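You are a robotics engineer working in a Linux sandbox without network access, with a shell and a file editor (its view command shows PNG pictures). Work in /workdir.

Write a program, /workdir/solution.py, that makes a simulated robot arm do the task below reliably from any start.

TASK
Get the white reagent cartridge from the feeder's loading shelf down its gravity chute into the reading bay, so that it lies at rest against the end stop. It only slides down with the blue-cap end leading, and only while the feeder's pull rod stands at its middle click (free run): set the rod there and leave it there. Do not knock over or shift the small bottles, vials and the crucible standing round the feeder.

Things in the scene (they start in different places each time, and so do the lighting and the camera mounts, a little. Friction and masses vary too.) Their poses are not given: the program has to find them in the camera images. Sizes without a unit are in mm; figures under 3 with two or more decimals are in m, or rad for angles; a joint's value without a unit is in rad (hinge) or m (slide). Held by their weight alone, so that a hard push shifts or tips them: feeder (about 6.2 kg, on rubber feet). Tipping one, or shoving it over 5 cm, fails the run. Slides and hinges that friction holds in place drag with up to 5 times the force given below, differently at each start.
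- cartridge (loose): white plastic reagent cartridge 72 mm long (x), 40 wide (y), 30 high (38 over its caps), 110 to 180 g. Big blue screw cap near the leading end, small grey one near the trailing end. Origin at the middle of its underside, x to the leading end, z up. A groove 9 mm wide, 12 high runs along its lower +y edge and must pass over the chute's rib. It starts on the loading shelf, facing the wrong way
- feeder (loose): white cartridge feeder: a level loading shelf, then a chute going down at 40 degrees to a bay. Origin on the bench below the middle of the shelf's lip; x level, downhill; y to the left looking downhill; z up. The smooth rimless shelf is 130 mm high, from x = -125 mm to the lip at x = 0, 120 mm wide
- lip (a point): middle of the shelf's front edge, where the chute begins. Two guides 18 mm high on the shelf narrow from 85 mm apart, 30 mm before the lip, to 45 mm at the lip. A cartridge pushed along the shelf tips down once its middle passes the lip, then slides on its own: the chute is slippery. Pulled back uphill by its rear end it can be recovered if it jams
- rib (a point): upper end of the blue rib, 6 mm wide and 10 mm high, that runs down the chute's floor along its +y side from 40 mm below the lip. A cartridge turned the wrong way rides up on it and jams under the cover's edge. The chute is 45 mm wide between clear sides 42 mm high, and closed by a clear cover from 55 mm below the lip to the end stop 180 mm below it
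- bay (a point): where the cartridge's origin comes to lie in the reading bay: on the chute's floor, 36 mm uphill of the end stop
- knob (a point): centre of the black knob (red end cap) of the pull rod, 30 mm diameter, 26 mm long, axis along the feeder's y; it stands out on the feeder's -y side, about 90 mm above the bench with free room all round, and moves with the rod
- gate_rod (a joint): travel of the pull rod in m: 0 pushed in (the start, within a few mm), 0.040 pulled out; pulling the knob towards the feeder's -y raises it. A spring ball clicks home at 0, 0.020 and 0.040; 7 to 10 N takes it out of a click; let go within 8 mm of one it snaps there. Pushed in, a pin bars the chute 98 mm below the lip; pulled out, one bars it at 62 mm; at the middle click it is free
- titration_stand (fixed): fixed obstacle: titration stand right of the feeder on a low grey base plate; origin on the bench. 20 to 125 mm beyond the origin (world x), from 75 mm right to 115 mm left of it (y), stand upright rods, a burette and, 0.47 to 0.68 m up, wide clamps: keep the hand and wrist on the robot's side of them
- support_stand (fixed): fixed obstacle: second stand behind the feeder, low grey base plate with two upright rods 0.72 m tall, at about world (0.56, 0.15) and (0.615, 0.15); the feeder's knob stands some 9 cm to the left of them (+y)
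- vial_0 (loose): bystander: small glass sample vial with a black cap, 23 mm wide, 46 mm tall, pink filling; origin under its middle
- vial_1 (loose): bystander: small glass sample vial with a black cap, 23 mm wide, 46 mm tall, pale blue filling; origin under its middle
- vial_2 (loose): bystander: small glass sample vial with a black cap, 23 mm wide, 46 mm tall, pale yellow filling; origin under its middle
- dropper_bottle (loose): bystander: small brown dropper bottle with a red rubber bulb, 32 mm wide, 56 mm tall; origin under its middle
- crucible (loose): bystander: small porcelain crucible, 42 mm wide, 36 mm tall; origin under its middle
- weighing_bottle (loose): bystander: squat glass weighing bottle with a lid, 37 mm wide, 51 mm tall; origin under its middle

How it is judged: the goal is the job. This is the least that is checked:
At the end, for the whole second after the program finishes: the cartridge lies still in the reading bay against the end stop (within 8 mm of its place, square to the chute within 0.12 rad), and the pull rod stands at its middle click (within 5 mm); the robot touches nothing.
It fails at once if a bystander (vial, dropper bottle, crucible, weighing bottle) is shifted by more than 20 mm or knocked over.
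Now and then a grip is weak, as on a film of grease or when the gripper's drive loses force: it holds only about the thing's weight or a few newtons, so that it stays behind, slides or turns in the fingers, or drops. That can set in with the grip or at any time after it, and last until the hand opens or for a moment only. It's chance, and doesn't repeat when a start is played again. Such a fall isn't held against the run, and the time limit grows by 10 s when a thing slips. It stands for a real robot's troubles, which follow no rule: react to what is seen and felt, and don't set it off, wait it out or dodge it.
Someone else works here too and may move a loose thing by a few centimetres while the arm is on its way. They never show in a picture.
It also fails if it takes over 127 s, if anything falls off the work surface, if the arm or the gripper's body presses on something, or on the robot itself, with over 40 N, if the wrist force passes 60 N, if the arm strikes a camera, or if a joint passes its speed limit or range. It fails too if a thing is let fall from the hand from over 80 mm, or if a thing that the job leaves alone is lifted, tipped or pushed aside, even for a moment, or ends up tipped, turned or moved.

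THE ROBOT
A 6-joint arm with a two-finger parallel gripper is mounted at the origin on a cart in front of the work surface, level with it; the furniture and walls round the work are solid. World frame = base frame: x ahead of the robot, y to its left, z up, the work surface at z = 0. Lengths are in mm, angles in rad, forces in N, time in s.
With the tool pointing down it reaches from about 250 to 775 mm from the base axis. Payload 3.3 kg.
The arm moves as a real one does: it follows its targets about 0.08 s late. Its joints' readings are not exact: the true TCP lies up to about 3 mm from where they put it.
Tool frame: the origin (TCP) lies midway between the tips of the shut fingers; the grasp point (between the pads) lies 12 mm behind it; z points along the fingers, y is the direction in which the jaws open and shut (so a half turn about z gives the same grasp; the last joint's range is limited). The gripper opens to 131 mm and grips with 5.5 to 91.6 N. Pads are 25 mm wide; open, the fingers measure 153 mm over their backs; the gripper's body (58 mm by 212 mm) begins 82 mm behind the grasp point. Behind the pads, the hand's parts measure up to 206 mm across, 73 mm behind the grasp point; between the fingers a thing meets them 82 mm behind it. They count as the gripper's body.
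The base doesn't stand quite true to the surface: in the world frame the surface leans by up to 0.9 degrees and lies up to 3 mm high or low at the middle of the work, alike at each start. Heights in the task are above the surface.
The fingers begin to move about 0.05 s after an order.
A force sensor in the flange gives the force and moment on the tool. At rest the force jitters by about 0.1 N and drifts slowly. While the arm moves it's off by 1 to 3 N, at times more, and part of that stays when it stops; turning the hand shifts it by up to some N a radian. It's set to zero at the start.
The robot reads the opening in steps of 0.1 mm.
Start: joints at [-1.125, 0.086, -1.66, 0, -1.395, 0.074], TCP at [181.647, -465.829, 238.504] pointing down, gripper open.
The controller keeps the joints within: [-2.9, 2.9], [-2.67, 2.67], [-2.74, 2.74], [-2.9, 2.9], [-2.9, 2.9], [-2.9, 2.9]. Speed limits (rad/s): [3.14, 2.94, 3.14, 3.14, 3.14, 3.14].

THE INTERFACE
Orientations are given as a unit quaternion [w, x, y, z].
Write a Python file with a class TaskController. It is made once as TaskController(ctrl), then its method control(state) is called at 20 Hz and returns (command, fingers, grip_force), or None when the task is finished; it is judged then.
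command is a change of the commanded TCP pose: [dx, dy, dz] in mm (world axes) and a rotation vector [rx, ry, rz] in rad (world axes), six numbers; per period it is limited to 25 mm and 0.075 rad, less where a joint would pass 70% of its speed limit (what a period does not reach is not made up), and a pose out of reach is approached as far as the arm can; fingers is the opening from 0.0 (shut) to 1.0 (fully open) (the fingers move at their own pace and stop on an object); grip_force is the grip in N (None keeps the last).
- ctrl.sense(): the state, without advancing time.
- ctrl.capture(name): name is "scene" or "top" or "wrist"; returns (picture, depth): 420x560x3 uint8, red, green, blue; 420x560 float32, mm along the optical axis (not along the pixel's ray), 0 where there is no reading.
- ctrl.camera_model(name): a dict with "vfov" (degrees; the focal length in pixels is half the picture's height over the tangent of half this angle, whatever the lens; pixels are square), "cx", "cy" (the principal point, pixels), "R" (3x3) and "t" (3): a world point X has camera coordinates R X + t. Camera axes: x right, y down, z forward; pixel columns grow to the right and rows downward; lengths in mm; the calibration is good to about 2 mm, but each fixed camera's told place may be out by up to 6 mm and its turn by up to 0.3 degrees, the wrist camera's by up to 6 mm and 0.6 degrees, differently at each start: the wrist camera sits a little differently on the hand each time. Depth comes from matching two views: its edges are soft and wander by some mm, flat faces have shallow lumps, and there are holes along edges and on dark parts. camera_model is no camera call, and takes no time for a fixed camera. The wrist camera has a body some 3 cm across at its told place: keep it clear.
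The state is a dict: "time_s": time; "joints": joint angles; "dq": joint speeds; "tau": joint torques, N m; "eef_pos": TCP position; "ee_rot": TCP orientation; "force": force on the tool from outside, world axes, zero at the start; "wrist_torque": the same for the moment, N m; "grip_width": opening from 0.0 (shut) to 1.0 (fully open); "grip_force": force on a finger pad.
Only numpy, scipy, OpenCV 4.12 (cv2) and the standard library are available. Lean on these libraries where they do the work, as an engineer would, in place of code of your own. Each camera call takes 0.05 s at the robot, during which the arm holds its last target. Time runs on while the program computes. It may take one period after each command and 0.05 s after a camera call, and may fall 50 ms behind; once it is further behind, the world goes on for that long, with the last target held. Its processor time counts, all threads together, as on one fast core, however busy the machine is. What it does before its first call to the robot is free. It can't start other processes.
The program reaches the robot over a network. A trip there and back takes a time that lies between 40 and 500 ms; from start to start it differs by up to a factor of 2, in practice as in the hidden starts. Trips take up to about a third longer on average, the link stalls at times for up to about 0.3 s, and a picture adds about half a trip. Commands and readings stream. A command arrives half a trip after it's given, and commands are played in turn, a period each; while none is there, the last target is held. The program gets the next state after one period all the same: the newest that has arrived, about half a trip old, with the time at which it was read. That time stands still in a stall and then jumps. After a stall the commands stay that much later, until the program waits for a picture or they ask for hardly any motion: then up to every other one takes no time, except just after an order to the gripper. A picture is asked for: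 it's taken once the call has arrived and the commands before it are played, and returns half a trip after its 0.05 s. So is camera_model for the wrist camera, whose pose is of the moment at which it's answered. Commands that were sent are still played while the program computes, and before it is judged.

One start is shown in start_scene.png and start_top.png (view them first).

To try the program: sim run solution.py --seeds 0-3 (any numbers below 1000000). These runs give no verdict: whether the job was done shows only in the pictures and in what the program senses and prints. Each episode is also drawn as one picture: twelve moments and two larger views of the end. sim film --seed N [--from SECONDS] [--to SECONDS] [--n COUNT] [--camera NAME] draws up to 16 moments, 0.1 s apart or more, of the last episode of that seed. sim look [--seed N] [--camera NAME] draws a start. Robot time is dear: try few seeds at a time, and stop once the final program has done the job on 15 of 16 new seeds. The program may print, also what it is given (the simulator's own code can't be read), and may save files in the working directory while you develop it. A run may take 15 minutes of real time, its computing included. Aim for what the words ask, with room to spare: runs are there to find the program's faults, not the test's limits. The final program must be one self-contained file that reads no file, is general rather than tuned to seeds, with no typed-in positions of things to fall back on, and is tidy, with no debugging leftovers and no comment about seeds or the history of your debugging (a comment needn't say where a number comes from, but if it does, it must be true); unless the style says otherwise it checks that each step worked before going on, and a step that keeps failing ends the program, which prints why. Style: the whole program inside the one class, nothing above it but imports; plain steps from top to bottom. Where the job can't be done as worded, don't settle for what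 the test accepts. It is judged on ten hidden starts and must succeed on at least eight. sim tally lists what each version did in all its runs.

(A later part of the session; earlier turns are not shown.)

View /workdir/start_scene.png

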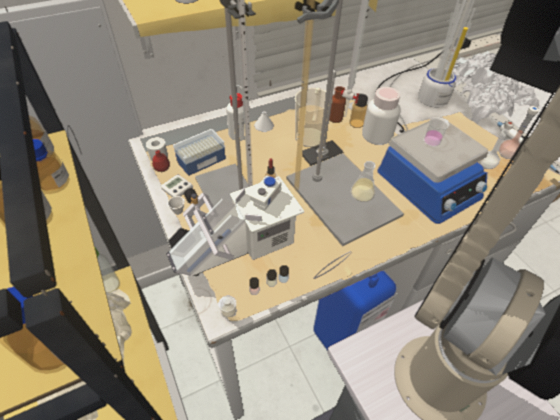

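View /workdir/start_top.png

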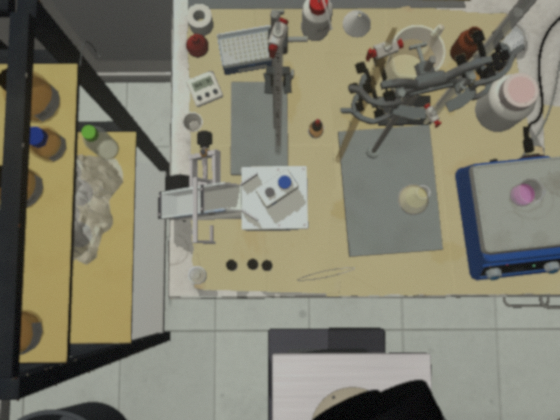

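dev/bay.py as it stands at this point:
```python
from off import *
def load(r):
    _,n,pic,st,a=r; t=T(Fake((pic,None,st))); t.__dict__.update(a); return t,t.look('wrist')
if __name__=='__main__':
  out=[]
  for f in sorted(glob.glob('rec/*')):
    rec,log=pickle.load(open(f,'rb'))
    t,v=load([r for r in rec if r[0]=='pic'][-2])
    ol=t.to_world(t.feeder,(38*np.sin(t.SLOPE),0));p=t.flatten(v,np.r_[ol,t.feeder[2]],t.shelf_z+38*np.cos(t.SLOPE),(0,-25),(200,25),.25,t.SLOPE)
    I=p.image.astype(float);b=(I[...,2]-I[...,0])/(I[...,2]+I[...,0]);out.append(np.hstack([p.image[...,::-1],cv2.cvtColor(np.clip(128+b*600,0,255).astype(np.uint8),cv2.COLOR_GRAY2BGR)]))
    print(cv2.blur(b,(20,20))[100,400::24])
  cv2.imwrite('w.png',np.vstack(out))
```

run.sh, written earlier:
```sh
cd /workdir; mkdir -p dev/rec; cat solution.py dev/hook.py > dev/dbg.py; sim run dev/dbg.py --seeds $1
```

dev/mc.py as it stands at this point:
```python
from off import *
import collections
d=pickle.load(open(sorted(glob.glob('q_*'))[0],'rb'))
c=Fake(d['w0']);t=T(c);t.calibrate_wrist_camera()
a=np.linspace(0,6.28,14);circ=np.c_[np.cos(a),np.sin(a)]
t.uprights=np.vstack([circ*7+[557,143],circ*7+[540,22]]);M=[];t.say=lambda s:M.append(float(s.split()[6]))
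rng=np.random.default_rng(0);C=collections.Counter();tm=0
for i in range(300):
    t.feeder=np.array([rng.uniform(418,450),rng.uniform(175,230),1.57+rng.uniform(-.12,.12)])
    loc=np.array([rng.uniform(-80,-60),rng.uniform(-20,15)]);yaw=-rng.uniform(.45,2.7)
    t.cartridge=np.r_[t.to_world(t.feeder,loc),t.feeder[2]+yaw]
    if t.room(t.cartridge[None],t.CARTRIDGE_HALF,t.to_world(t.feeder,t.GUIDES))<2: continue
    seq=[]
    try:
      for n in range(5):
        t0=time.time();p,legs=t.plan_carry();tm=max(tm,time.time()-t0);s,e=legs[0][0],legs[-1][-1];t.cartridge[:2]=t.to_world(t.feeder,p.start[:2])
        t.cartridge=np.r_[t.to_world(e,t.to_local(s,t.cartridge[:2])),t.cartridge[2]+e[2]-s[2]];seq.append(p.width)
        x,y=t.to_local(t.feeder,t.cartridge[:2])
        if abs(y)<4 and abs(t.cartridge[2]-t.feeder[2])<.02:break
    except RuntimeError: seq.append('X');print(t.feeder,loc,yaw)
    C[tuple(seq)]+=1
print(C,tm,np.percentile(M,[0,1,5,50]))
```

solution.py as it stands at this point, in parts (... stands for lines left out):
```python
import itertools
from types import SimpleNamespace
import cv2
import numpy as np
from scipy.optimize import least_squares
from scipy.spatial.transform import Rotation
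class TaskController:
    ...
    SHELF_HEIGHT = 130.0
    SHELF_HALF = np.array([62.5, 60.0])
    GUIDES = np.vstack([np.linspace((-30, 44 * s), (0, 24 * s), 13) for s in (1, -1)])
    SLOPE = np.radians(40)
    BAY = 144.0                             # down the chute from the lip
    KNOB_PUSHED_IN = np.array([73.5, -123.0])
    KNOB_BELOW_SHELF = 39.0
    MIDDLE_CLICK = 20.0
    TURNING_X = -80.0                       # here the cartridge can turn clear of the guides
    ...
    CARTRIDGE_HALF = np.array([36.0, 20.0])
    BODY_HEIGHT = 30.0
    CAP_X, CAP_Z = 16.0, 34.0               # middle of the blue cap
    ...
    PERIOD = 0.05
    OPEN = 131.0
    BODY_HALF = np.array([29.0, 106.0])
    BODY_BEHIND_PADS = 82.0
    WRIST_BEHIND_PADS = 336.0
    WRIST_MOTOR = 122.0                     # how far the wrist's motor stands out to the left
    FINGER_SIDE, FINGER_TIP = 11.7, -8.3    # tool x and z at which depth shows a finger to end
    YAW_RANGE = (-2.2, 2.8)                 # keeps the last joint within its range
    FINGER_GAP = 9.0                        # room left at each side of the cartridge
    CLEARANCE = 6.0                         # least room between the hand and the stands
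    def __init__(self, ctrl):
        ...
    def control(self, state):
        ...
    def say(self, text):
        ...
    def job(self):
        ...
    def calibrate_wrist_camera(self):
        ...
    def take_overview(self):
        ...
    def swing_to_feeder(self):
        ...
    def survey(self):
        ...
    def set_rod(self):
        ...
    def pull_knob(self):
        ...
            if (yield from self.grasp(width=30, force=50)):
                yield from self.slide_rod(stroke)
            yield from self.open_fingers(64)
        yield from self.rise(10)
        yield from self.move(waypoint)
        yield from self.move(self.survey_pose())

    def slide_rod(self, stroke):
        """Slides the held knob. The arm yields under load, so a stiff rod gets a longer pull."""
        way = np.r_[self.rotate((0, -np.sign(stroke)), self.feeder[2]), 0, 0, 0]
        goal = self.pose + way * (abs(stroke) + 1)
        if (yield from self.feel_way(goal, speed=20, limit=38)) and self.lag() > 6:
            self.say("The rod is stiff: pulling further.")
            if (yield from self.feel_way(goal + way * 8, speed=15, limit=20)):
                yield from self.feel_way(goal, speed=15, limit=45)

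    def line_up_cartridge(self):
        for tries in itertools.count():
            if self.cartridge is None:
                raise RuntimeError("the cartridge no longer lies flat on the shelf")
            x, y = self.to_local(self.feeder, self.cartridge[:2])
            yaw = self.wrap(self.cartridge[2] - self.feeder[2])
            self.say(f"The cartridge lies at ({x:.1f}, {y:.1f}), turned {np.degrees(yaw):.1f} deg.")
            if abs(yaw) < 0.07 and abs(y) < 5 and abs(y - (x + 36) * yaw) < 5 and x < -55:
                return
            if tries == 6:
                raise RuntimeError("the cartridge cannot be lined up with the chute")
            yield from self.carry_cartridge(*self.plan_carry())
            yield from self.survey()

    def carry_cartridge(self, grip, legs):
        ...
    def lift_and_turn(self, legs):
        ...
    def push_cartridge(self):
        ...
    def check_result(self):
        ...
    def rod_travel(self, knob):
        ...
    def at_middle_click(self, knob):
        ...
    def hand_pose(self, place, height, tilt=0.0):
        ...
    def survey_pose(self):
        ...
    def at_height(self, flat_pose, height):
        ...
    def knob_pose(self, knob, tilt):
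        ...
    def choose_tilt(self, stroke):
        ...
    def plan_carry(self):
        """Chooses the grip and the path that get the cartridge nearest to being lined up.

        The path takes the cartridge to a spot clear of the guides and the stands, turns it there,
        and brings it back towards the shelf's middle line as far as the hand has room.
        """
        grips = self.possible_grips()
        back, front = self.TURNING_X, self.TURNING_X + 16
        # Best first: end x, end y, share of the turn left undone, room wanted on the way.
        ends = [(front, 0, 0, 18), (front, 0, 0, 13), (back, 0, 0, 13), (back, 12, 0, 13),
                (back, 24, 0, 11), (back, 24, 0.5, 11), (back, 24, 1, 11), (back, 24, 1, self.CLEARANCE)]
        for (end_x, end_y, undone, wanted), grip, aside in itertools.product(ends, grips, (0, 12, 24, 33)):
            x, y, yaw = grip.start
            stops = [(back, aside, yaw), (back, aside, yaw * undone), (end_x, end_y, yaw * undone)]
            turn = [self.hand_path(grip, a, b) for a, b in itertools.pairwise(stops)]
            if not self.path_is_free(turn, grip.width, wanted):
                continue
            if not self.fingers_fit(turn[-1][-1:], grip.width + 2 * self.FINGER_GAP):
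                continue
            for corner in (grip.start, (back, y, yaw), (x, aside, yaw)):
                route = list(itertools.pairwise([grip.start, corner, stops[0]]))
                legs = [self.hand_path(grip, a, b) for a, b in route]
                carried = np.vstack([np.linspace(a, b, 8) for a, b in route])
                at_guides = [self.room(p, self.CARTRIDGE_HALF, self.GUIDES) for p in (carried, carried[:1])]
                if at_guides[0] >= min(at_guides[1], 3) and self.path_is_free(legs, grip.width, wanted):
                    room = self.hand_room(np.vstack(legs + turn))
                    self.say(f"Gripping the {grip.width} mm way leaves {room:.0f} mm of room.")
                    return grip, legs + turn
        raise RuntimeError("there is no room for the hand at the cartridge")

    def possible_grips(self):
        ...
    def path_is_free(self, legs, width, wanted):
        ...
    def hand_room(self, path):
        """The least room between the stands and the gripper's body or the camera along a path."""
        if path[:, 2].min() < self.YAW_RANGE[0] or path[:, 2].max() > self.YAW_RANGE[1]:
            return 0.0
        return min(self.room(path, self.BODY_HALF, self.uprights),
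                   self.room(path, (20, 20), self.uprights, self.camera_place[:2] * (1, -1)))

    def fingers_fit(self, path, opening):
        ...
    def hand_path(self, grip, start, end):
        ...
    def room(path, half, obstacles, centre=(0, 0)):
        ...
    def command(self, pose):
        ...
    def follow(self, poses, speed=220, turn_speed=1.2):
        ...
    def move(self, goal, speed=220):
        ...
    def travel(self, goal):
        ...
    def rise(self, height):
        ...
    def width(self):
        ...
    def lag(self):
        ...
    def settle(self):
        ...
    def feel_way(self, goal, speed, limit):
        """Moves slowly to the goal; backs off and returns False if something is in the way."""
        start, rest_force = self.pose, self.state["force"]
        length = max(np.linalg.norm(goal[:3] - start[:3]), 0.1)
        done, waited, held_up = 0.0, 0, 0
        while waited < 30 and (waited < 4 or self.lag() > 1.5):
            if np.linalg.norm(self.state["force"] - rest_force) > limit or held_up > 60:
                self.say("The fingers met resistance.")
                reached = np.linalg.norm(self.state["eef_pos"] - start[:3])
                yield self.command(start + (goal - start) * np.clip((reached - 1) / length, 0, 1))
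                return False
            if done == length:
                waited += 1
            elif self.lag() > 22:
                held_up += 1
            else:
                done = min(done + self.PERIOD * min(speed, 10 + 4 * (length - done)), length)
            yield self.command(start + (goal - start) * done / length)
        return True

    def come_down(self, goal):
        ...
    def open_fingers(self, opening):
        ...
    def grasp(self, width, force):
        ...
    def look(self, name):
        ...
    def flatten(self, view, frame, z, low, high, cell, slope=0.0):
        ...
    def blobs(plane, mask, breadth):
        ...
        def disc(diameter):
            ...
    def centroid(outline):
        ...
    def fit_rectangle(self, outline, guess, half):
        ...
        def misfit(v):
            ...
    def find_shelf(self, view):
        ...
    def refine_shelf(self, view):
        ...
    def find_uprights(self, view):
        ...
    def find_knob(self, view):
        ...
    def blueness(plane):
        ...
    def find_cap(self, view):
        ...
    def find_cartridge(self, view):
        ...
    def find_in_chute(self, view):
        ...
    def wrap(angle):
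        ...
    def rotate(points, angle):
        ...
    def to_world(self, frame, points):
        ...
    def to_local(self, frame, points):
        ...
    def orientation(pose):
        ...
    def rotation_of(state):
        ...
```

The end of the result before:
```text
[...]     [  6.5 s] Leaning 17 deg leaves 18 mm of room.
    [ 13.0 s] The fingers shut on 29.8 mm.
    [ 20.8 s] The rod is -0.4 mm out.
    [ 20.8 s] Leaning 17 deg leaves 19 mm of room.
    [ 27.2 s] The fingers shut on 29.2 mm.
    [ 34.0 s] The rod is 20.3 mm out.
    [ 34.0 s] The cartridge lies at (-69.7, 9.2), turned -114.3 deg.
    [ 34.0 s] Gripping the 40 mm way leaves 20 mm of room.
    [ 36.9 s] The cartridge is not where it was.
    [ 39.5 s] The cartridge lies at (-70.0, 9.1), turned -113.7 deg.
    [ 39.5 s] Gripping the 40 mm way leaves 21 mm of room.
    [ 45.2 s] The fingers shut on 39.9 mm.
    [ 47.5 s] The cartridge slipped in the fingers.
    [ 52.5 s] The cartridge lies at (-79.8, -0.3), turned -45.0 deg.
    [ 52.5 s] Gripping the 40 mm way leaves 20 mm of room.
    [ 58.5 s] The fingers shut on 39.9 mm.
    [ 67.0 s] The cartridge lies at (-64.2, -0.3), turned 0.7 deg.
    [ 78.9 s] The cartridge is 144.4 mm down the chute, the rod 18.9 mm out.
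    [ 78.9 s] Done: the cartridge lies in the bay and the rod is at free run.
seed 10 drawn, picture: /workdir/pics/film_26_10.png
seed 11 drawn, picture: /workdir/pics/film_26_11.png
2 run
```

```bash
cd /workdir; python3 - <<'E'
s=open('solution.py').read()
a=s.index("        ends = [(front");b=s.index("        for (end_x, end_y, undone")
s=s[:a]+'''        ends = [(front, 0, 0, 18), (front, 0, 0, 13), (back, 0, 0, 13)]
        if abs(self.wrap(self.cartridge[2] - self.feeder[2])) > 0.15:
            ends += [(back, 12, 0, 13), (back, 24, 0, 11), (back, 24, 0.5, 11), (back, 24, 1, 11)]
        ends += [(front, 0, 0, 10), (front, 0, 0, self.CLEARANCE), (back, 24, 1, self.CLEARANCE)]
'''+s[b:]
s=s.replace("self.room(path, (20, 20), self.uprights","self.room(path, (17, 17), self.uprights")
open('solution.py','w').write(s)
E
cd dev; python3 mc.py; cat > rod.py <<'E'
from bay import *
for f in sorted(glob.glob('rec/*')):
    rec,log=pickle.load(open(f,'rb'));o=[];c=[]
    for r in [r for r in rec if r[0]=='pic'][2:]:
        t,v=load(r)
        if r[4]['pose'][2]>215 and t.refine_shelf(v):
            k=t.find_knob(v)
            if k is not None:o.append(round(float(t.rod_travel(k)),1))
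    H=[(s,p) for s,p,op in log if p[2]<100 and abs(s['grip_width']*131-29.2)<.3]
    d=lambda a,b:np.round(t.rotate((a-b)[:2],-t.feeder[2]),1)
    print(o,'hand',d(H[-1][0]['eef_pos'],H[0][0]['eef_pos']),'cmd',d(H[-1][1],H[0][1]),'F',(H[-1][0]['force']-H[0][0]['force']).round(1))
E
python3 rod.py
```

```text
[  0.8 s] The wrist camera is out by [-3.2  2.9  0.1] mm.
[445.23 198.67   1.53] [-62.09 -17.  ] -2.6305017008896447
Counter({(40,): 137, (72,): 103, (40, 72): 55, (72, 72): 4, ('X',): 1}) 0.2770578861236572 [ 8.   11.14 13.   19.  ]
[-1.0, 18.6, 19.9, 21.4] hand [  0.5 -20.2] cmd [ -0.1 -22.2] F [ 1.4 -3.1  5.7]
[0.7, 20.5, 20.8, 21.8] hand [  0.3 -19.2] cmd [ -0.1 -20.5] F [ 5.5 -5.3  3.4]
[1.3, 18.3, 18.3, 19.1, 20.6] hand [  0.2 -16.7] cmd [ -0.2 -20.3] F [ 1.3 -4.3  4.6]
[-0.9, 19.4, 19.8, 18.7] hand [  0.6 -20.5] cmd [  0.2 -21.9] F [-1.3 -7.   3.5]
[0.3, 19.3, 19.4, 19.5, 21.2] hand [  0.3 -18.7] cmd [ -0.2 -20.7] F [ 3.8 -6.5  3.8]
[-1.4, 19.8, 20.5, 20.2] hand [  0.4 -20.4] cmd [ -0.1 -22.4] F [-1.  -6.   6.3]
[-0.3, 21.1, 21.1, 20.7] hand [  0.1 -20.8] cmd [ -0.1 -21.8] F [-0.7  5.   5.3]
[0.0, 19.6, 20.5, 21.5] hand [  0.2 -18.9] cmd [ -0.4 -21. ] F [-0.7 -7.7  6.2]
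[1.3, 0.0, 17.9, 18.4, 18.7, 18.0] hand [  0.4 -17.2] cmd [  0.  -20.9] F [-0.8 -6.8  8.8]
[-1.1, -0.9, 20.1, 19.3, 20.2, 20.0, 18.9] hand [  0.4 -20.2] cmd [ -0.  -21.4] F [ 1.3 -4.5  9. ]
```

```bash
cd /workdir; python3 - <<'E'
s=open('solution.py').read()
def block(a,b,t):
    global s
    s=s[:s.index(a)]+t+s[s.index(b):]
block("    def slide_rod","    def line_up_cartridge",'''    def slide_rod(self, stroke):
        """Slides the held knob. The arm yields under load, so what it falls short is made up."""
        way = np.r_[self.rotate((0, -1), self.feeder[2]), 0, 0, 0]
        start, rest_force = self.state["eef_pos"], self.state["force"]
        if not (yield from self.feel_way(self.pose + way * (stroke + np.sign(stroke)), speed=20, limit=35)):
            return
        for _ in range(4):
            short = stroke - (self.state["eef_pos"] - start) @ way[:3]
            if abs(short) < 1.2 or np.linalg.norm(self.state["force"] - rest_force) > 30:
                return
            yield from self.move(self.pose + way * np.clip(short, -5, 5), speed=20)
            for _ in range(24):
                yield self.command(self.pose)

''')
a='reached = np.linalg.norm(self.state["eef_pos"] - start[:3])'
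assert a in s
s=s.replace(a,'reached = (self.state["eef_pos"] - start[:3]) @ (goal - start)[:3] / length')
open('solution.py','w').write(s)
E
cd dev; rm rec/*; bash run.sh 5,10 | grep -v '  knob'; python3 rod.py; cat ../solution.py
```

```text
seed 5: ran (55.59 s, 0.11 s of it while the program computed)
  peaks (forces smoothed over 0.04 s; joint_speed as a share of its limit): {'wrist_N': 21.47, 'joint_speed': 0.4}
  printed:
    /workdir/dev/rec/r_1799217572448.pkl
    [  0.8 s] The wrist camera is out by [4.8 2.8 3.6] mm.
    [  5.6 s] The rod is 0.5 mm out.
    [  5.6 s] Leaning 5 deg leaves 23 mm of room.
    [ 10.8 s] The fingers shut on 29.2 mm.
    [ 19.3 s] The rod is 20.8 mm out.
    [ 19.3 s] The cartridge lies at (-77.0, -4.6), turned -149.6 deg.
    [ 19.3 s] Gripping the 40 mm way leaves 17 mm of room.
    [ 24.8 s] The fingers shut on 39.9 mm.
    [ 34.5 s] The cartridge lies at (-77.8, 11.6), turned 0.2 deg.
    [ 34.5 s] Gripping the 72 mm way leaves 34 mm of room.
    [ 38.5 s] The fingers shut on 71.8 mm.
    [ 43.9 s] The cartridge lies at (-63.2, -0.0), turned -0.5 deg.
    [ 54.0 s] The cartridge is 146.1 mm down the chute, the rod 19.6 mm out.
    [ 54.0 s] Done: the cartridge lies in the bay and the rod is at free run.
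seed 10: ran (50.42 s)
  peaks (forces smoothed over 0.04 s; joint_speed as a share of its limit): {'wrist_N': 19.5, 'joint_speed': 0.4}
  printed:
    /workdir/dev/rec/r_1799217572482.pkl
    [  0.9 s] The wrist camera is out by [-2.9 -2.6  3.5] mm.
    [  6.2 s] The rod is 0.7 mm out.
    [  6.2 s] Leaning 18 deg leaves 14 mm of room.
    [ 12.4 s] The fingers shut on 29.2 mm.
    [ 21.4 s] The rod is 20.3 mm out.
    [ 21.4 s] The cartridge lies at (-70.0, -11.4), turned -45.5 deg.
    [ 21.4 s] Gripping the 40 mm way leaves 15 mm of room.
    [ 27.8 s] The fingers shut on 39.9 mm.
    [ 36.6 s] The cartridge lies at (-79.7, -0.2), turned -0.4 deg.
    [ 48.9 s] The cartridge is 145.0 mm down the chute, the rod 19.9 mm out.
    [ 48.9 s] Done: the cartridge lies in the bay and the rod is at free run.
seed 5 drawn, picture: /workdir/pics/film_28_5.png
seed 10 drawn, picture: /workdir/pics/film_28_10.png
2 run
[0.1, 20.9, 21.4, 21.2, 19.6] hand [  0.5 -20.2] cmd [  0.  -23.3] F [ 3.1 -1.   7.1]
[1.3, 20.8, 20.5, 19.9] hand [  0.4 -19.8] cmd [ -0.1 -22.8] F [-0.2 -8.1  5. ]
import itertools
from types import SimpleNamespace

import cv2
import numpy as np
from scipy.optimize import least_squares
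from scipy.spatial.transform import Rotation


class TaskController:
    """Sets the feeder's rod to free run, lines the cartridge up and pushes it down the chute.

    Lengths are in mm, angles in rad. A flat pose is (x, y, yaw). A hand pose is the TCP's
    (x, y, z, yaw, tilt): yaw is the heading of the tool's x axis, tilt leans the hand to its left.
    """

    # The feeder, in its own frame.
    SHELF_HEIGHT = 130.0
    SHELF_HALF = np.array([62.5, 60.0])
    GUIDES = np.vstack([np.linspace((-30, 44 * s), (0, 24 * s), 13) for s in (1, -1)])
    SLOPE = np.radians(40)
    BAY = 144.0                             # down the chute from the lip
    KNOB_PUSHED_IN = np.array([73.5, -123.0])
    KNOB_BELOW_SHELF = 39.0
    MIDDLE_CLICK = 20.0
    TURNING_X = -80.0                       # here the cartridge can turn clear of the guides

    # The cartridge, in its own frame.
    CARTRIDGE_HALF = np.array([36.0, 20.0])
    BODY_HEIGHT = 30.0
    CAP_X, CAP_Z = 16.0, 34.0               # middle of the blue cap

    # The robot.
    PERIOD = 0.05
    OPEN = 131.0
    BODY_HALF = np.array([29.0, 106.0])
    BODY_BEHIND_PADS = 82.0
    WRIST_BEHIND_PADS = 336.0
    WRIST_MOTOR = 122.0                     # how far the wrist's motor stands out to the left
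    FINGER_SIDE, FINGER_TIP = 11.7, -8.3    # tool x and z at which depth shows a finger to end
    YAW_RANGE = (-2.2, 2.8)                 # keeps the last joint within its range
    FINGER_GAP = 9.0                        # room left at each side of the cartridge
    CLEARANCE = 6.0                         # least room between the hand and the stands

    def __init__(self, ctrl):
        self.ctrl = ctrl
        self.state = ctrl.sense()
        x_axis = self.rotation_of(self.state)[:, 0]
        self.pose = np.r_[self.state["eef_pos"], np.arctan2(x_axis[1], x_axis[0]), 0.0]
        self.opening, self.grip = self.OPEN, 20.0
        self.steps = self.job()

    def control(self, state):
        self.state = state
        try:
            return next(self.steps, None)
        except RuntimeError as reason:
            self.say(f"Giving up: {reason}.")
            return None

    def say(self, text):
        print(f"[{self.state['time_s']:5.1f} s] {text}")

    # ------------------------------------------------------------------ the job

    def job(self):
        self.calibrate_wrist_camera()
        self.take_overview()
        yield from self.swing_to_feeder()
        yield from self.survey()
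        for _ in range(4):
            yield from self.set_rod()
            if self.cartridge is not None:
                yield from self.line_up_cartridge()
                if not (yield from self.push_cartridge()):
                    yield from self.survey()
                    continue
            if (yield from self.check_result()):
                self.say("Done: the cartridge lies in the bay and the rod is at free run.")
                return
            yield from self.survey()
            if self.cartridge is None and self.at_middle_click(self.knob):
                raise RuntimeError("the cartridge is seen neither on the shelf nor in the bay")
        raise RuntimeError("the cartridge would not go down the chute")

    def calibrate_wrist_camera(self):
        """Corrects the camera's told place on the hand by where it sees the open fingers."""
        self.lens = self.ctrl.camera_model("wrist")
        state = self.ctrl.sense()
        tool = self.rotation_of(state)
        self.camera_turn = tool.T @ self.lens["R"].T
        self.camera_place = tool.T @ (-self.lens["R"].T @ self.lens["t"] - state["eef_pos"])
        for _ in range(3):
            view = self.look("wrist")
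            x, y, z = ((view.points[view.smooth] - state["eef_pos"]) @ tool).T
            near = (abs(x) < 30) & (abs(abs(y) - self.OPEN / 2) < 20) & (z > -50) & (z < 15)
            fingers = [near & (y > 0), near & (y < 0)]
            if min(f.sum() for f in fingers) > 200:
                seen = [(np.percentile(x[f], 95), np.median(y[f]), np.percentile(z[f], 99))
                        for f in fingers]
                error = np.mean(seen, axis=0) - (self.FINGER_SIDE, 0, self.FINGER_TIP)
                self.camera_place -= error
                self.say(f"The wrist camera is out by {error.round(1)} mm.")
                return
        raise RuntimeError("the wrist camera does not see the fingers")

    def take_overview(self):
        """Finds the feeder roughly, and the furniture to its left, with the top camera."""
        for _ in range(3):
            view = self.look("top")
            self.feeder, self.shelf_z = self.find_shelf(view), self.SHELF_HEIGHT
            if self.feeder is not None:
                x, y, z = view.points[view.smooth].T
                tall = (z > 250) & (y > self.feeder[1] + 120) & (abs(x - self.feeder[0]) < 200)
                self.left_limit = np.percentile(y[tall], 2) if tall.sum() > 50 else np.inf
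                self.uprights = np.empty((0, 2))
                return
        raise RuntimeError("the top camera does not see the feeder")

    def swing_to_feeder(self):
        """Comes in high and on the robot's side of the stands."""
        goal = self.survey_pose()
        yield from self.move(goal + (-60, -100, 40, 0, 0), speed=380)
        yield from self.move(goal)

    def survey(self):
        """Measures the feeder, its knob, the cartridge and the stands from above the shelf."""
        for _ in range(4):
            self.opening = self.OPEN
            yield from self.travel(self.survey_pose())
            yield from self.settle()
            view = self.look("wrist")
            rough = self.find_shelf(view)
            if rough is None:
                continue
            shift = np.linalg.norm(rough[:2] - self.feeder[:2])
            self.feeder = rough
            self.uprights = self.find_uprights(view)
            if shift > 20 or not self.refine_shelf(view):
                continue
            self.knob = self.find_knob(view)
            self.cartridge = self.find_cartridge(view)
            if self.knob is not None and len(self.uprights):
                return
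        raise RuntimeError("the wrist camera does not see the shelf, the knob and the stands")

    def set_rod(self):
        for tries in itertools.count():
            self.say(f"The rod is {self.rod_travel(self.knob):.1f} mm out.")
            if self.at_middle_click(self.knob):
                return
            if tries == 5:
                raise RuntimeError("the rod will not stay at its middle click")
            yield from self.pull_knob()
            yield from self.survey()

    def pull_knob(self):
        """Grips the knob from above, leaning away from the stand, and slides it to the click."""
        stroke = self.MIDDLE_CLICK - self.rod_travel(self.knob)
        tilt = self.choose_tilt(stroke)
        waypoint = self.hand_pose((self.KNOB_PUSHED_IN[0], -45), 45, tilt)
        self.opening = 64.0
        yield from self.move(waypoint)
        yield from self.move(self.knob_pose(self.knob, tilt) + (0, 0, 60, 0, 0))
        yield from self.settle()
        knob = self.find_knob(self.look("wrist"))
        if knob is None or np.linalg.norm(knob - self.knob) > 8:
            self.say("The knob is not where it was.")
        elif (yield from self.feel_way(self.knob_pose(knob, tilt), speed=50, limit=12)):
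            if (yield from self.grasp(width=30, force=50)):
                yield from self.slide_rod(stroke)
            yield from self.open_fingers(64)
        yield from self.rise(10)
        yield from self.move(waypoint)
        yield from self.move(self.survey_pose())

    def slide_rod(self, stroke):
        """Slides the held knob. The arm yields under load, so what it falls short is made up."""
        way = np.r_[self.rotate((0, -1), self.feeder[2]), 0, 0, 0]
        start, rest_force = self.state["eef_pos"], self.state["force"]
        if not (yield from self.feel_way(self.pose + way * (stroke + np.sign(stroke)), speed=20, limit=35)):
            return
        for _ in range(4):
            short = stroke - (self.state["eef_pos"] - start) @ way[:3]
            if abs(short) < 1.2 or np.linalg.norm(self.state["force"] - rest_force) > 30:
                return
            yield from self.move(self.pose + way * np.clip(short, -5, 5), speed=20)
            for _ in range(24):
                yield self.command(self.pose)

    def line_up_cartridge(self):
        for tries in itertools.count():
            if self.cartridge is None:
                raise RuntimeError("the cartridge no longer lies flat on the shelf")
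            x, y = self.to_local(self.feeder, self.cartridge[:2])
            yaw = self.wrap(self.cartridge[2] - self.feeder[2])
            self.say(f"The cartridge lies at ({x:.1f}, {y:.1f}), turned {np.degrees(yaw):.1f} deg.")
            if abs(yaw) < 0.07 and abs(y) < 5 and abs(y - (x + 36) * yaw) < 5 and x < -55:
                return
            if tries == 6:
                raise RuntimeError("the cartridge cannot be lined up with the chute")
            yield from self.carry_cartridge(*self.plan_carry())
            yield from self.survey()

    def carry_cartridge(self, grip, legs):
        """Turns the cartridge just above the shelf, so that a slip leaves it lying there."""
        self.opening = grip.opening
        if (yield from self.come_down(self.at_height(legs[0][0], 9))):
            if (yield from self.grasp(grip.width, force=18)):
                for command in self.lift_and_turn(legs):
                    yield command
                    if abs(self.width() - grip.width) > 5:
                        self.say("The cartridge slipped in the fingers.")
                        break
            still_between = self.width() > 30
            yield from self.open_fingers(self.width() + (2 * self.FINGER_GAP if still_between else 4))
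        yield from self.rise(60)

    def lift_and_turn(self, legs):
        yield from self.move(self.at_height(legs[0][0], 13))
        for leg in legs:
            yield from self.follow([self.at_height(pose, 13) for pose in leg], speed=80)
        yield from self.feel_way(self.at_height(legs[-1][-1], 9.5), speed=15, limit=8)

    def push_cartridge(self):
        """Pushes the cartridge over the lip with the back of the shut fingers."""
        rear = self.to_world(self.cartridge, (-self.CARTRIDGE_HALF[0] - 17, 0))
        self.opening = 0.0
        pushed = yield from self.come_down(self.hand_pose(self.to_local(self.feeder, rear), 8))
        if pushed:
            pushed = yield from self.feel_way(self.hand_pose((-24, 0), 8), speed=25, limit=12)
        yield from self.rise(95)
        return pushed

    def check_result(self):
        """Looks into the bay and at the knob from above the chute."""
        self.opening = self.OPEN
        yield from self.move(self.hand_pose((70, 5), 95))
        yield from self.settle()
        for _ in range(2):
            view = self.look("wrist")
            self.refine_shelf(view)
            knob, slid = self.find_knob(view), self.find_in_chute(view)
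            if knob is not None and slid is not None:
                self.say(f"The cartridge is {slid:.1f} mm down the chute, "
                         f"the rod {self.rod_travel(knob):.1f} mm out.")
                if abs(slid - self.BAY) < 6 and self.at_middle_click(knob):
                    return True
        return False

    # ------------------------------------------------------------------ planning

    def rod_travel(self, knob):
        return self.KNOB_PUSHED_IN[1] - self.to_local(self.feeder, knob)[1]

    def at_middle_click(self, knob):
        return abs(self.rod_travel(knob) - self.MIDDLE_CLICK) < 3.5

    def hand_pose(self, place, height, tilt=0.0):
        """The TCP over a place in the feeder's frame, with the jaws along the chute."""
        return np.r_[self.to_world(self.feeder, place), self.shelf_z + height,
                     self.wrap(self.feeder[2] - np.pi / 2), tilt]

    def survey_pose(self):
        """From here the wrist camera sees the shelf, the knob and the stands' rods at once."""
        return self.hand_pose((-35, 5), 100)

    def at_height(self, flat_pose, height):
        return np.r_[flat_pose[:2], self.shelf_z + height, flat_pose[2], 0.0]

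    def knob_pose(self, knob, tilt):
        """The hand pose that has the knob between the pads."""
        pose = self.hand_pose(self.to_local(self.feeder, knob), -self.KNOB_BELOW_SHELF, tilt)
        pose[:3] += self.orientation(pose).apply((0, 0, 12))
        return pose

    def choose_tilt(self, stroke):
        """The lean that shares the room between the stand (body) and the furniture (wrist)."""
        tilts = np.radians(np.arange(0, 28))
< truncated lines 318-403 >
..._path(self, grip, start, end):
        """The hand's flat poses while the held cartridge goes from start to end (feeder frame)."""
        path = np.linspace(start, end, 5 + int(abs(end[2] - start[2]) / 0.06))
        held = path[:, :2] + grip.along * np.c_[np.cos(path[:, 2]), np.sin(path[:, 2])]
        return np.c_[self.to_world(self.feeder, held), path[:, 2] + self.feeder[2] + grip.turn]

    @staticmethod
    def room(path, half, obstacles, centre=(0, 0)):
        """The least distance from the obstacle points to a rectangle carried along the path."""
        dx, dy = np.moveaxis(obstacles[None] - path[:, None, :2], 2, 0)
        cos, sin = np.cos(path[:, 2:]), np.sin(path[:, 2:])
        out_x = abs(cos * dx + sin * dy - centre[0]) - half[0]
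        out_y = abs(cos * dy - sin * dx - centre[1]) - half[1]
        return np.hypot(out_x.clip(0), out_y.clip(0)).min(initial=np.inf)

    # ------------------------------------------------------------------ moving

    def command(self, pose):
        turn = (self.orientation(pose) * self.orientation(self.pose).inv()).as_rotvec()
        change = np.r_[pose[:3] - self.pose[:3], turn]
        self.pose = np.array(pose)
        return change, self.opening / self.OPEN, self.grip

    def follow(self, poses, speed=220, turn_speed=1.2):
        """Runs through evenly spaced poses, easing in and out; the speeds are peak speeds."""
        poses = np.array(poses)
        steps = np.diff(poses, axis=0)
        length, angle = (np.linalg.norm(part, axis=1).sum() for part in np.split(steps, [3], axis=1))
        if length < 0.3 and angle < 0.003:
            return
        duration = max(1.5 * length / speed, 1.5 * angle / turn_speed, np.sqrt(length / 150), 0.25)
        knots = np.linspace(0, 1, len(poses))
        for t in np.linspace(0, 1, int(duration / self.PERIOD) + 2)[1:]:
            yield self.command([np.interp(t * t * (3 - 2 * t), knots, axis) for axis in poses.T])

    def move(self, goal, speed=220):
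        yield from self.follow([self.pose, goal], speed)

    def travel(self, goal):
        """Moves above the shelf; for a turn the hand first draws back from the stands."""
        if abs(goal[3] - self.pose[3]) > 0.15:
            free_x = self.uprights[:, 0].min(initial=np.inf) - np.hypot(*self.BODY_HALF) - 15
            yield from self.move(np.r_[min(self.pose[0], free_x), self.pose[1:]])
            yield from self.move(np.r_[min(goal[0], free_x), goal[1:]])
        yield from self.move(goal)

    def rise(self, height):
        """Lifts the fingertips straight up to a height above the shelf."""
        yield from self.move(np.r_[self.pose[:2], self.shelf_z + height, self.pose[3:]])

    def width(self):
        return self.state["grip_width"] * self.OPEN

    def lag(self):
        return np.linalg.norm(self.state["eef_pos"] - self.pose[:3])

    def settle(self):
        """Holds still until the readings show the arm at rest on its target."""
        for waited in range(80):
            yield self.command(self.pose)
            at_rest = abs(self.state["dq"]).max() < 0.02
            if waited > 2 and at_rest and self.lag() < (1.2 if waited < 30 else 4):
                return
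        raise RuntimeError("the arm does not reach its target")

    def feel_way(self, goal, speed, limit):
        """Moves slowly to the goal; backs off and returns False if something is in the way."""
        start, rest_force = self.pose, self.state["force"]
        length = max(np.linalg.norm(goal[:3] - start[:3]), 0.1)
        done, waited, held_up = 0.0, 0, 0
        while waited < 30 and (waited < 4 or self.lag() > 1.5):
            if np.linalg.norm(self.state["force"] - rest_force) > limit or held_up > 60:
                self.say("The fingers met resistance.")
                reached = (self.state["eef_pos"] - start[:3]) @ (goal - start)[:3] / length
                yield self.command(start + (goal - start) * np.clip((reached - 1) / length, 0, 1))
                return False
            if done == length:
                waited += 1
            elif self.lag() > 22:
                held_up += 1
            else:
                done = min(done + self.PERIOD * min(speed, 10 + 4 * (length - done)), length)
            yield self.command(start + (goal - start) * done / length)
        return True

    def come_down(self, goal):
        """Lowers the fingers beside the cartridge, after seeing that it has stayed in its place."""
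        yield from self.travel(np.r_[goal[:2], self.shelf_z + 60, goal[3:]])
        yield from self.settle()
        cap = self.find_cap(self.look("wrist"))
        if cap is None or np.linalg.norm(cap - self.to_world(self.cartridge, (self.CAP_X, 0))) > 6:
            self.say("The cartridge is not where it was.")
            return False
        return (yield from self.feel_way(goal, speed=50, limit=10))

    def open_fingers(self, opening):
        self.opening = min(opening, self.OPEN)
        for _ in range(60):
            yield self.command(self.pose)
            if self.width() > self.opening - 3:
                return
        raise RuntimeError("the fingers do not open")

    def grasp(self, width, force):
        """Shuts the fingers and tells whether they stopped on a thing of the given width."""
        self.opening, self.grip = 0.0, force
        before, widths = self.width(), []
        for _ in range(50):
            yield self.command(self.pose)
            widths.append(self.width())
            closed = widths[-1] < before - 3 and len(widths) > 4 and np.ptp(widths[-4:]) < 0.4
            if closed and self.state["grip_force"] > 1:
                break
        self.say(f"The fingers shut on {widths[-1]:.1f} mm.")
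        return abs(widths[-1] - width) < 5

    # ------------------------------------------------------------------ seeing

    def look(self, name):
        """Takes a picture and works out the world point seen in each pixel (NaN in holes)."""
        image, depth = self.ctrl.capture(name)
        self.state = self.ctrl.sense()
        if name == "wrist":
            lens, tool = self.lens, self.rotation_of(self.state)
            turn, eye = tool @ self.camera_turn, self.state["eef_pos"] + tool @ self.camera_place
        else:
            lens = self.ctrl.camera_model(name)
            turn, eye = lens["R"].T, -lens["R"].T @ lens["t"]
        focal = depth.shape[0] / 2 / np.tan(np.radians(lens["vfov"]) / 2)
        to_pixel = np.array([[focal, 0, lens["cx"]], [0, focal, lens["cy"]], [0, 0, 1]]) @ turn.T
        rows, cols = np.indices(depth.shape, dtype=np.float32)
        scaled = np.dstack([cols * depth, rows * depth, depth])
        points = cv2.transform(scaled, np.c_[np.linalg.inv(to_pixel), eye])
        points[depth == 0] = np.nan
        smooth = (depth > 0) & (cv2.morphologyEx(depth, cv2.MORPH_GRADIENT, np.ones((3, 3))) < 12)
        return SimpleNamespace(image=image, points=points, smooth=smooth, eye=eye, to_pixel=to_pixel)

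    def flatten(self, view, frame, z, low, high, cell, slope=0.0):
        """The picture as it falls on a plane, between two corners given in a flat pose's frame.

        The plane passes through the frame's origin at height z and goes down along its x by slope.
        """
        x_axis = np.r_[self.rotate((np.cos(slope), 0), frame[2]), -np.sin(slope)]
        y_axis = np.r_[self.rotate((0, 1), frame[2]), 0]
        corner = np.r_[frame[:2], z] + low[0] * x_axis + low[1] * y_axis
        warp = view.to_pixel @ np.c_[cell * x_axis, cell * y_axis, corner - view.eye]
        size = tuple(int(n) for n in np.subtract(high, low) / cell)
        heights = cv2.warpPerspective(view.points[..., 2], warp, size, borderValue=-1000,
                                      flags=cv2.WARP_INVERSE_MAP | cv2.INTER_NEAREST)
        image = cv2.warpPerspective(view.image, warp, size, flags=cv2.WARP_INVERSE_MAP | cv2.INTER_LINEAR)
        return SimpleNamespace(heights=heights, image=image, low=np.array(low), cell=cell)

    @staticmethod
    def blobs(plane, mask, breadth):
        """The outlines (mm), largest first, of the patches of a mask that are this broad."""
        def disc(diameter):
            return cv2.getStructuringElement(cv2.MORPH_ELLIPSE, (int(diameter) | 1,) * 2)
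        mask = cv2.morphologyEx(mask.astype(np.uint8), cv2.MORPH_CLOSE, disc(3))
        outlines, _ = cv2.findContours(mask, cv2.RETR_EXTERNAL, cv2.CHAIN_APPROX_NONE)
        cv2.drawContours(mask, outlines, -1, 1, cv2.FILLED)
        mask = cv2.morphologyEx(mask, cv2.MORPH_OPEN, disc(breadth / plane.cell), borderValue=0)
        outlines, _ = cv2.findContours(mask, cv2.RETR_EXTERNAL, cv2.CHAIN_APPROX_NONE)
        return [(o[:, 0] * plane.cell + plane.low).astype(np.float32)
                for o in sorted(outlines, key=cv2.contourArea, reverse=True)]

    @staticmethod
    def centroid(outline):
        moments = cv2.moments(outline)
        return np.array([moments["m10"], moments["m01"]]) / moments["m00"]

    def fit_rectangle(self, outline, guess, half):
        """The flat pose of a rectangle laid on an outline, and the share of the outline it meets."""
        def misfit(v):
            return (abs(self.to_local(v, outline)) - half).max(axis=1) - v[3]
        fit = np.r_[guess, 0]
        for scale in (3.0, 1.0):
            fit = least_squares(misfit, fit, loss="cauchy", f_scale=scale, x_scale=(1, 1, 0.02, 1)).x
        return fit[:3], np.mean(abs(misfit(fit)) < 2) if abs(fit[3]) < 4 else 0.0

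    def find_shelf(self, view):
        """The feeder's rough pose: a square at the shelf's height with the chute at one side."""
        plane = self.flatten(view, np.zeros(3), self.SHELF_HEIGHT, (200, -500), (800, 500), 2.5)
        level = (plane.heights > self.SHELF_HEIGHT - 15) & (plane.heights < self.SHELF_HEIGHT + 50)
        for outline in self.blobs(plane, level, 70):
            centre, size, angle = cv2.minAreaRect(outline)
            if min(size) > 95 and max(size) < 150:
                sides = [np.r_[centre, self.wrap(np.radians(angle + 90 * k))] for k in range(4)]
                chutes = [self.flatten(view, s, 110, (75, -15), (115, 15), 2).heights for s in sides]
                pose = sides[np.argmax([np.sum(abs(h - 110) < 35) for h in chutes])]
                return np.r_[self.to_world(pose, (self.SHELF_HALF[0], 0)), pose[2]]
        return None

    def refine_shelf(self, view):
        """Takes the shelf's height from its face and the feeder's pose from its edges."""
        heights = self.flatten(view, self.feeder, self.SHELF_HEIGHT, (-120, -55), (-5, 55), 2).heights
        self.shelf_z = float(np.median(heights[abs(heights - self.SHELF_HEIGHT) < 14]))
        plane = self.flatten(view, self.feeder, self.shelf_z, (-150, -85), (25, 85), 1)
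        for outline in self.blobs(plane, abs(plane.heights - self.shelf_z - 15) < 30, 8)[:1]:
            edges = outline[(outline[:, 0] < -20) | ((abs(outline[:, 1]) > 32) & (outline[:, 0] < 12))]
            pose, share = self.fit_rectangle(edges, (-self.SHELF_HALF[0], 0, 0), self.SHELF_HALF)
            if share > 0.5:
                lip = self.to_world(pose, (self.SHELF_HALF[0], 0))
                self.feeder = np.r_[self.to_world(self.feeder, lip), self.feeder[2] + pose[2]]
                return True
        return False

    def find_uprights(self, view):
        """World (x, y) of everything tall behind the feeder: the stands' rods and the burette."""
        points = view.points[view.smooth & (view.points[..., 2] > self.SHELF_HEIGHT + 15)]
        points = points[self.to_local(self.feeder, points[:, :2])[:, 1] < -75]
        cells, counts = np.unique(np.round(points[:, :2] / 2) * 2, axis=0, return_counts=True)
        return cells[counts > 3]

    def find_knob(self, view):
        """World (x, y) of the knob's centre: the outermost broad patch at the rod's height."""
        z = self.shelf_z - self.KNOB_BELOW_SHELF
        plane = self.flatten(view, self.feeder, z, self.KNOB_PUSHED_IN + (-35, -65),
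                             self.KNOB_PUSHED_IN + (35, 25), 0.5)
        raised = (abs(plane.heights - z) < 25) | np.isnan(plane.heights)
        knobs = [self.centroid(o) for o in self.blobs(plane, raised, 21) if 500 < cv2.contourArea(o) < 1500]
        return self.to_world(self.feeder, min(knobs, key=lambda k: k[1])) if knobs else None

    @staticmethod
    def blueness(plane):
        red, _, blue = cv2.split(cv2.GaussianBlur(plane.image.astype(np.float32), (0, 0), 1.5))
        return (blue - red) / (blue + red + 10)

    def find_cap(self, view):
        """World (x, y) of the blue cap of the cartridge on the shelf."""
        plane = self.flatten(view, self.feeder, self.shelf_z + self.CAP_Z, (-150, -85), (35, 85), 0.7)
        caps = self.blobs(plane, self.blueness(plane) > 0.2, 16)
        return self.to_world(self.feeder, self.centroid(caps[0])) if caps else None

    def find_cartridge(self, view):
        """The flat pose of the cartridge, if it lies level on the shelf."""
        cap = self.find_cap(view)
        if cap is None:
            return None
        z, frame = self.shelf_z + self.BODY_HEIGHT, np.r_[cap, 0]
        plane = self.flatten(view, frame, z, (-65, -65), (65, 65), 0.7)
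        for outline in self.blobs(plane, abs(plane.heights - z - 4) < 11, 14)[:1]:
            centre = self.centroid(outline)
            guess = np.r_[centre, np.arctan2(-centre[1], -centre[0])]
            pose, share = self.fit_rectangle(outline, guess, self.CARTRIDGE_HALF)
            if share > 0.5 and np.linalg.norm(self.to_world(pose, (self.CAP_X, 0))) < 5:
                return frame + pose
        return None

    def find_in_chute(self, view):
        """How far down the chute the cartridge lies, going by its cap, pale behind the cover."""
        over_lip = self.to_world(self.feeder, (self.CAP_Z * np.sin(self.SLOPE), 0))
        z = self.shelf_z + self.CAP_Z * np.cos(self.SLOPE)
        plane = self.flatten(view, np.r_[over_lip, self.feeder[2]], z, (100, -20), (188, 20), 0.7, self.SLOPE)
        blueness = self.blueness(plane)
        caps = self.blobs(plane, blueness > np.median(blueness) + 0.025, 16)
        return self.centroid(caps[0])[0] - self.CAP_X if caps else None

    # ------------------------------------------------------------------ geometry

    @staticmethod
    def wrap(angle):
        return (angle + np.pi) % (2 * np.pi) - np.pi

    @staticmethod
    def rotate(points, angle):
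        cos, sin = np.cos(angle), np.sin(angle)
        return np.asarray(points) @ np.array([[cos, sin], [-sin, cos]])

    def to_world(self, frame, points):
        return frame[:2] + self.rotate(points, frame[2])

    def to_local(self, frame, points):
        return self.rotate(points - frame[:2], -frame[2])

    @staticmethod
    def orientation(pose):
        return Rotation.from_euler("xz", (np.pi - pose[4], pose[3]))

    @staticmethod
    def rotation_of(state):
        return Rotation.from_quat(state["ee_rot"], scalar_first=True).as_matrix()
```

```bash
cd /workdir; python3 - <<'E'
s=open('solution.py').read()
def rep(a,b):
    global s
    assert a in s,a
    s=s.replace(a,b)
def block(a,b,t):
    global s
    s=s[:s.index(a)]+t+s[s.index(b):]
block("    def survey(self)","    def set_rod",'''    def survey(self):
        """Measures the feeder, its knob, the cartridge and the stands from above the shelf.

        If anything is missed it looks again, from higher up and nearer the robot.
        """
        self.opening = self.OPEN
        for tries in range(5):
            yield from self.travel(self.hand_pose((-45, 25), 130) if tries % 2 else self.survey_pose())
            yield from self.settle()
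            view = self.look("wrist")
            rough = self.find_shelf(view)
            if rough is None:
                continue
            shift = np.linalg.norm(rough[:2] - self.feeder[:2])
            self.feeder = rough
            self.uprights = self.find_uprights(view)
            if shift > 20 or not self.refine_shelf(view):
                continue
            self.knob = self.find_knob(view)
            self.cartridge = self.find_cartridge(view)
            if self.knob is not None and len(self.uprights) and (self.cartridge is not None or tries > 1):
                return
        raise RuntimeError("the wrist camera does not see the shelf, the knob and the stands")

''')
block("    def feel_way","    def come_down",'''    def feel_way(self, goal, speed, limit, lead=9):
        """Moves slowly to the goal; backs off and returns False if something is in the way.

        The readings come late, so the target never runs more than the lead ahead of them.
        """
        start, rest_force = self.pose, self.state["force"]
        length = max(np.linalg.norm(goal[:3] - start[:3]), 0.1)
        done, waited, held_up = 0.0, 0, 0
        while waited < 30 and (waited < 4 or self.lag() > 1.5):
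            if np.linalg.norm(self.state["force"] - rest_force) > limit or held_up > 60:
                self.say("The fingers met resistance.")
                reached = (self.state["eef_pos"] - start[:3]) @ (goal - start)[:3] / length
                yield self.command(start + (goal - start) * np.clip((reached - 1) / length, 0, 1))
                return False
            held_up = held_up + 1 if self.lag() > lead else 0
            if done == length:
                waited += 1
            elif not held_up:
                done = min(done + self.PERIOD * min(speed, 10 + 4 * (length - done)), length)
            yield self.command(start + (goal - start) * done / length)
        return True

''')
rep("self.knob_pose(knob, tilt), speed=50, limit=12)","self.knob_pose(knob, tilt), speed=25, limit=12, lead=14)")
rep("self.feel_way(goal, speed=50, limit=10)","self.feel_way(goal, speed=20, limit=10)")
rep('''        if not (yield from self.feel_way(self.pose + way * (stroke + np.sign(stroke)), speed=20, limit=35)):''','''        goal = self.pose + way * (stroke + np.sign(stroke))
        if not (yield from self.feel_way(goal, speed=20, limit=35, lead=22)):''')
rep("speed=25, limit=12)","speed=25, limit=12, lead=20)")
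rep("def feel_way(self, goal, speed, limit, lead=9)","def feel_way(self, goal, speed, limit, lead=10)")
rep('''        yield from self.feel_way(self.at_height(legs[-1][-1], 9.5), speed=15, limit=8)''','''        yield from self.feel_way(self.at_height(legs[-1][-1], 9.5), speed=15, limit=8)''')
open('solution.py','w').write(s)
E
cd dev; sed 's/uniform(-80,-60),rng.uniform(-20,15)/uniform(-100,-45),rng.uniform(-40,40)/; s/yaw=-rng.uniform(.45,2.7)/yaw=rng.uniform(-3.1,3.1)/' mc.py > mc2.py; python3 mc2.py | tail -30; cd ..; sim run solution.py --seeds 100-107
```

```text
[  0.8 s] The wrist camera is out by [-3.2  2.9  0.1] mm.
[448.2  185.96   1.57] [-98.68 -26.93] 2.377196148528084
[444.3  207.17   1.56] [-85.91 -34.19] -2.9890731904387535
[449.05 178.93   1.64] [-73.85 -29.61] -0.8303020862419168
[426.5  226.81   1.48] [-57.69 -38.39] -1.6348118860426315
[443.08 175.4    1.6 ] [-67.3  -31.56] 0.5716542091599348
[446.9  224.2    1.66] [-84.67  -7.5 ] 0.05019951628762653
[435.65 209.01   1.64] [-68.01 -23.89] 2.913556318459157
Counter({(40,): 107, (72,): 98, (40, 72): 36, ('X',): 7, (72, 72): 3, (40, 40, 72): 1, (40, 72, 72): 1, (40, 40, 40, 40, 40): 1}) 0.2864720821380615 [ 6.    6.93 13.   19.  ]
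seed 100: ran (49.27 s)
  peaks (forces smoothed over 0.04 s; joint_speed as a share of its limit): {'wrist_N': 18.73, 'joint_speed': 0.39}
  printed:
    [  0.8 s] The wrist camera is out by [-3.3  0.7  0.8] mm.
    [  5.9 s] The rod is 1.0 mm out.
    [  5.9 s] Leaning 6 deg leaves 23 mm of room.
    [ 12.7 s] The fingers shut on 29.2 mm.
    [ 19.0 s] The rod is 20.7 mm out.
    [ 19.0 s] The cartridge lies at (-66.0, 9.1), turned -99.8 deg.
    [ 19.0 s] Gripping the 40 mm way leaves 21 mm of room.
    [ 25.6 s] The fingers shut on 40.0 mm.
    [ 35.1 s] The cartridge lies at (-63.7, 0.7), turned 0.3 deg.
    [ 47.8 s] The cartridge is 145.4 mm down the chute, the rod 21.2 mm out.
    [ 47.8 s] Done: the cartridge lies in the bay and the rod is at free run.
seed 101: ran (47.93 s)
  peaks (forces smoothed over 0.04 s; joint_speed as a share of its limit): {'wrist_N': 16.54, 'joint_speed': 0.39}
  printed:
    [  0.7 s] The wrist camera is out by [-2.4  1.6 -0.5] mm.
    [  5.6 s] The rod is 0.1 mm out.
    [  5.6 s] Leaning 0 deg leaves 24 mm of room.
    [ 12.2 s] The fingers shut on 29.2 mm.
    [ 18.2 s] The rod is 20.2 mm out.
    [ 18.2 s] The cartridge lies at (-70.6, -13.2), turned -124.9 deg.
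    [ 18.2 s] Gripping the 40 mm way leaves 15 mm of room.
    [ 24.5 s] The fingers shut on 40.0 mm.
    [ 34.8 s] The cartridge lies at (-62.2, 0.6), turned -0.5 deg.
    [ 46.5 s] The cartridge is 145.7 mm down the chute, the rod 20.5 mm out.
    [ 46.5 s] Done: the cartridge lies in the bay and the rod is at free run.
seed 102: ran (54.73 s)
  peaks (forces smoothed over 0.04 s; joint_speed as a share of its limit): {'wrist_N': 21.3, 'joint_speed': 0.4}
  printed:
    [  0.8 s] The wrist camera is out by [2.8 0.5 6.9] mm.
    [  7.8 s] The rod is 1.5 mm out.
    [  7.8 s] Leaning 14 deg leaves 23 mm of room.
    [ 14.9 s] The fingers shut on 29.1 mm.
    [ 22.0 s] The rod is 18.8 mm out.
    [ 22.0 s] The cartridge lies at (-66.7, -10.7), turned -133.6 deg.
    [ 22.0 s] Gripping the 40 mm way leaves 15 mm of room.
    [ 29.2 s] The fingers shut on 39.9 mm.
    [ 39.7 s] The cartridge lies at (-79.9, 0.1), turned 0.1 deg.
    [ 53.3 s] The cartridge is 146.2 mm down the chute, the rod 20.4 mm out.
    [ 53.3 s] Done: the cartridge lies in the bay and the rod is at free run.
seed 103: ran (50.94 s)
  peaks (forces smoothed over 0.04 s; joint_speed as a share of its limit): {'wrist_N': 19.37, 'joint_speed': 0.39}
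  printed:
    [  0.7 s] The wrist camera is out by [-2.4  3.8  2.8] mm.
    [  5.6 s] The rod is 1.7 mm out.
    [  5.6 s] Leaning 0 deg leaves 24 mm of room.
    [ 11.9 s] The fingers shut on 29.2 mm.
    [ 20.4 s] The rod is 21.0 mm out.
    [ 20.4 s] The cartridge lies at (-69.6, 13.4), turned -139.7 deg.
    [ 20.4 s] Gripping the 40 mm way leaves 19 mm of room.
    [ 27.0 s] The fingers shut on 39.9 mm.
    [ 37.0 s] The cartridge lies at (-63.2, 0.3), turned 0.3 deg.
    [ 49.5 s] The cartridge is 147.3 mm down the chute, the rod 19.7 mm out.
    [ 49.5 s] Done: the cartridge lies in the bay and the rod is at free run.
seed 104: ran (45.54 s)
  peaks (forces smoothed over 0.04 s; joint_speed as a share of its limit): {'wrist_N': 16.34, 'joint_speed': 0.38}
  printed:
    [  0.6 s] The wrist camera is out by [-2.3 -0.3 -0.1] mm.
    [  5.1 s] The rod is -0.2 mm out.
    [  5.1 s] Leaning 20 deg leaves 14 mm of room.
    [ 11.4 s] The fingers shut on 29.2 mm.
    [ 17.1 s] The rod is 19.8 mm out.
    [ 17.1 s] The cartridge lies at (-71.5, -6.8), turned -95.4 deg.
    [ 17.1 s] Gripping the 72 mm way leaves 19 mm of room.
    [ 24.7 s] The fingers shut on 72.0 mm.
    [ 32.5 s] The cartridge lies at (-64.3, -0.6), turned -0.7 deg.
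    [ 44.1 s] The cartridge is 143.7 mm down the chute, the rod 19.8 mm out.
    [ 44.1 s] Done: the cartridge lies in the bay and the rod is at free run.
seed 105: ran (58.18 s)
  peaks (forces smoothed over 0.04 s; joint_speed as a share of its limit): {'wrist_N': 16.78, 'joint_speed': 0.39}
  printed:
    [  1.0 s] The wrist camera is out by [ 1.6  6.4 -0.2] mm.
    [  9.6 s] The rod is 0.2 mm out.
    [  9.6 s] Leaning 7 deg leaves 22 mm of room.
    [ 17.8 s] The fingers shut on 29.2 mm.
    [ 24.4 s] The rod is 20.4 mm out.
    [ 24.4 s] The cartridge lies at (-76.4, -8.0), turned -130.1 deg.
    [ 24.4 s] Gripping the 40 mm way leaves 22 mm of room.
    [ 32.8 s] The fingers shut on 39.9 mm.
    [ 37.1 s] The fingers met resistance.
    [ 42.7 s] The cartridge lies at (-62.3, 0.6), turned 0.5 deg.
    [ 56.6 s] The cartridge is 144.2 mm down the chute, the rod 20.3 mm out.
    [ 56.6 s] Done: the cartridge lies in the bay and the rod is at free run.
seed 106: ran (58.12 s)
  peaks (forces smoothed over 0.04 s; joint_speed as a share of its limit): {'wrist_N': 18.75, 'joint_speed': 0.4}
  printed:
    [  1.1 s] The wrist camera is out by [ 1.   1.9 -1.4] mm.
    [  6.8 s] The rod is -0.2 mm out.
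    [  6.8 s] Leaning 17 deg leaves 16 mm of room.
    [ 14.6 s] The fingers shut on 29.2 mm.
    [ 21.6 s] The rod is 20.4 mm out.
    [ 21.6 s] The cartridge lies at (-62.8, -11.5), turned -131.2 deg.
    [ 21.6 s] Gripping the 40 mm way leaves 19 mm of room.
    [ 29.8 s] The fingers shut on 39.9 mm.
    [ 42.1 s] The cartridge lies at (-61.4, -0.5), turned -0.4 deg.
    [ 56.6 s] The cartridge is 144.7 mm down the chute, the rod 20.8 mm out.
    [ 56.6 s] Done: the cartridge lies in the bay and the rod is at free run.
seed 107: ran (55.93 s, 0.07 s of it while the program computed)
  peaks (forces smoothed over 0.04 s; joint_speed as a share of its limit): {'wrist_N': 21.75, 'joint_speed': 0.4}
  printed:
    [  0.6 s] The wrist camera is out by [0.4 2.6 3.5] mm.
    [  5.4 s] The rod is 0.9 mm out.
    [  5.4 s] Leaning 5 deg leaves 22 mm of room.
    [ 11.6 s] The fingers shut on 29.2 mm.
    [ 17.0 s] The rod is 21.8 mm out.
    [ 17.0 s] The cartridge lies at (-70.6, -13.1), turned -27.8 deg.
    [ 17.0 s] Gripping the 40 mm way leaves 15 mm of room.
    [ 24.2 s] The fingers shut on 40.0 mm.
    [ 31.4 s] The cartridge lies at (-79.5, 11.1), turned 1.7 deg.
    [ 31.4 s] Gripping the 72 mm way leaves 28 mm of room.
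    [ 36.6 s] The fingers shut on 72.1 mm.
    [ 38.8 s] The fingers met resistance.
    [ 42.5 s] The cartridge lies at (-62.9, 0.6), turned 1.1 deg.
    [ 54.5 s] The cartridge is 146.4 mm down the chute, the rod 20.9 mm out.
    [ 54.5 s] Done: the cartridge lies in the bay and the rod is at free run.
seed 100 drawn, picture: /workdir/pics/film_36_100.png
seed 101 drawn, picture: /workdir/pics/film_36_101.png
seed 102 drawn, picture: /workdir/pics/film_36_102.png
seed 103 drawn, picture: /workdir/pics/film_36_103.png
seed 104 drawn, picture: /workdir/pics/film_36_104.png
seed 105 drawn, picture: /workdir/pics/film_36_105.png
seed 106 drawn, picture: /workdir/pics/film_36_106.png
seed 107 drawn, picture: /workdir/pics/film_36_107.png
8 run
```

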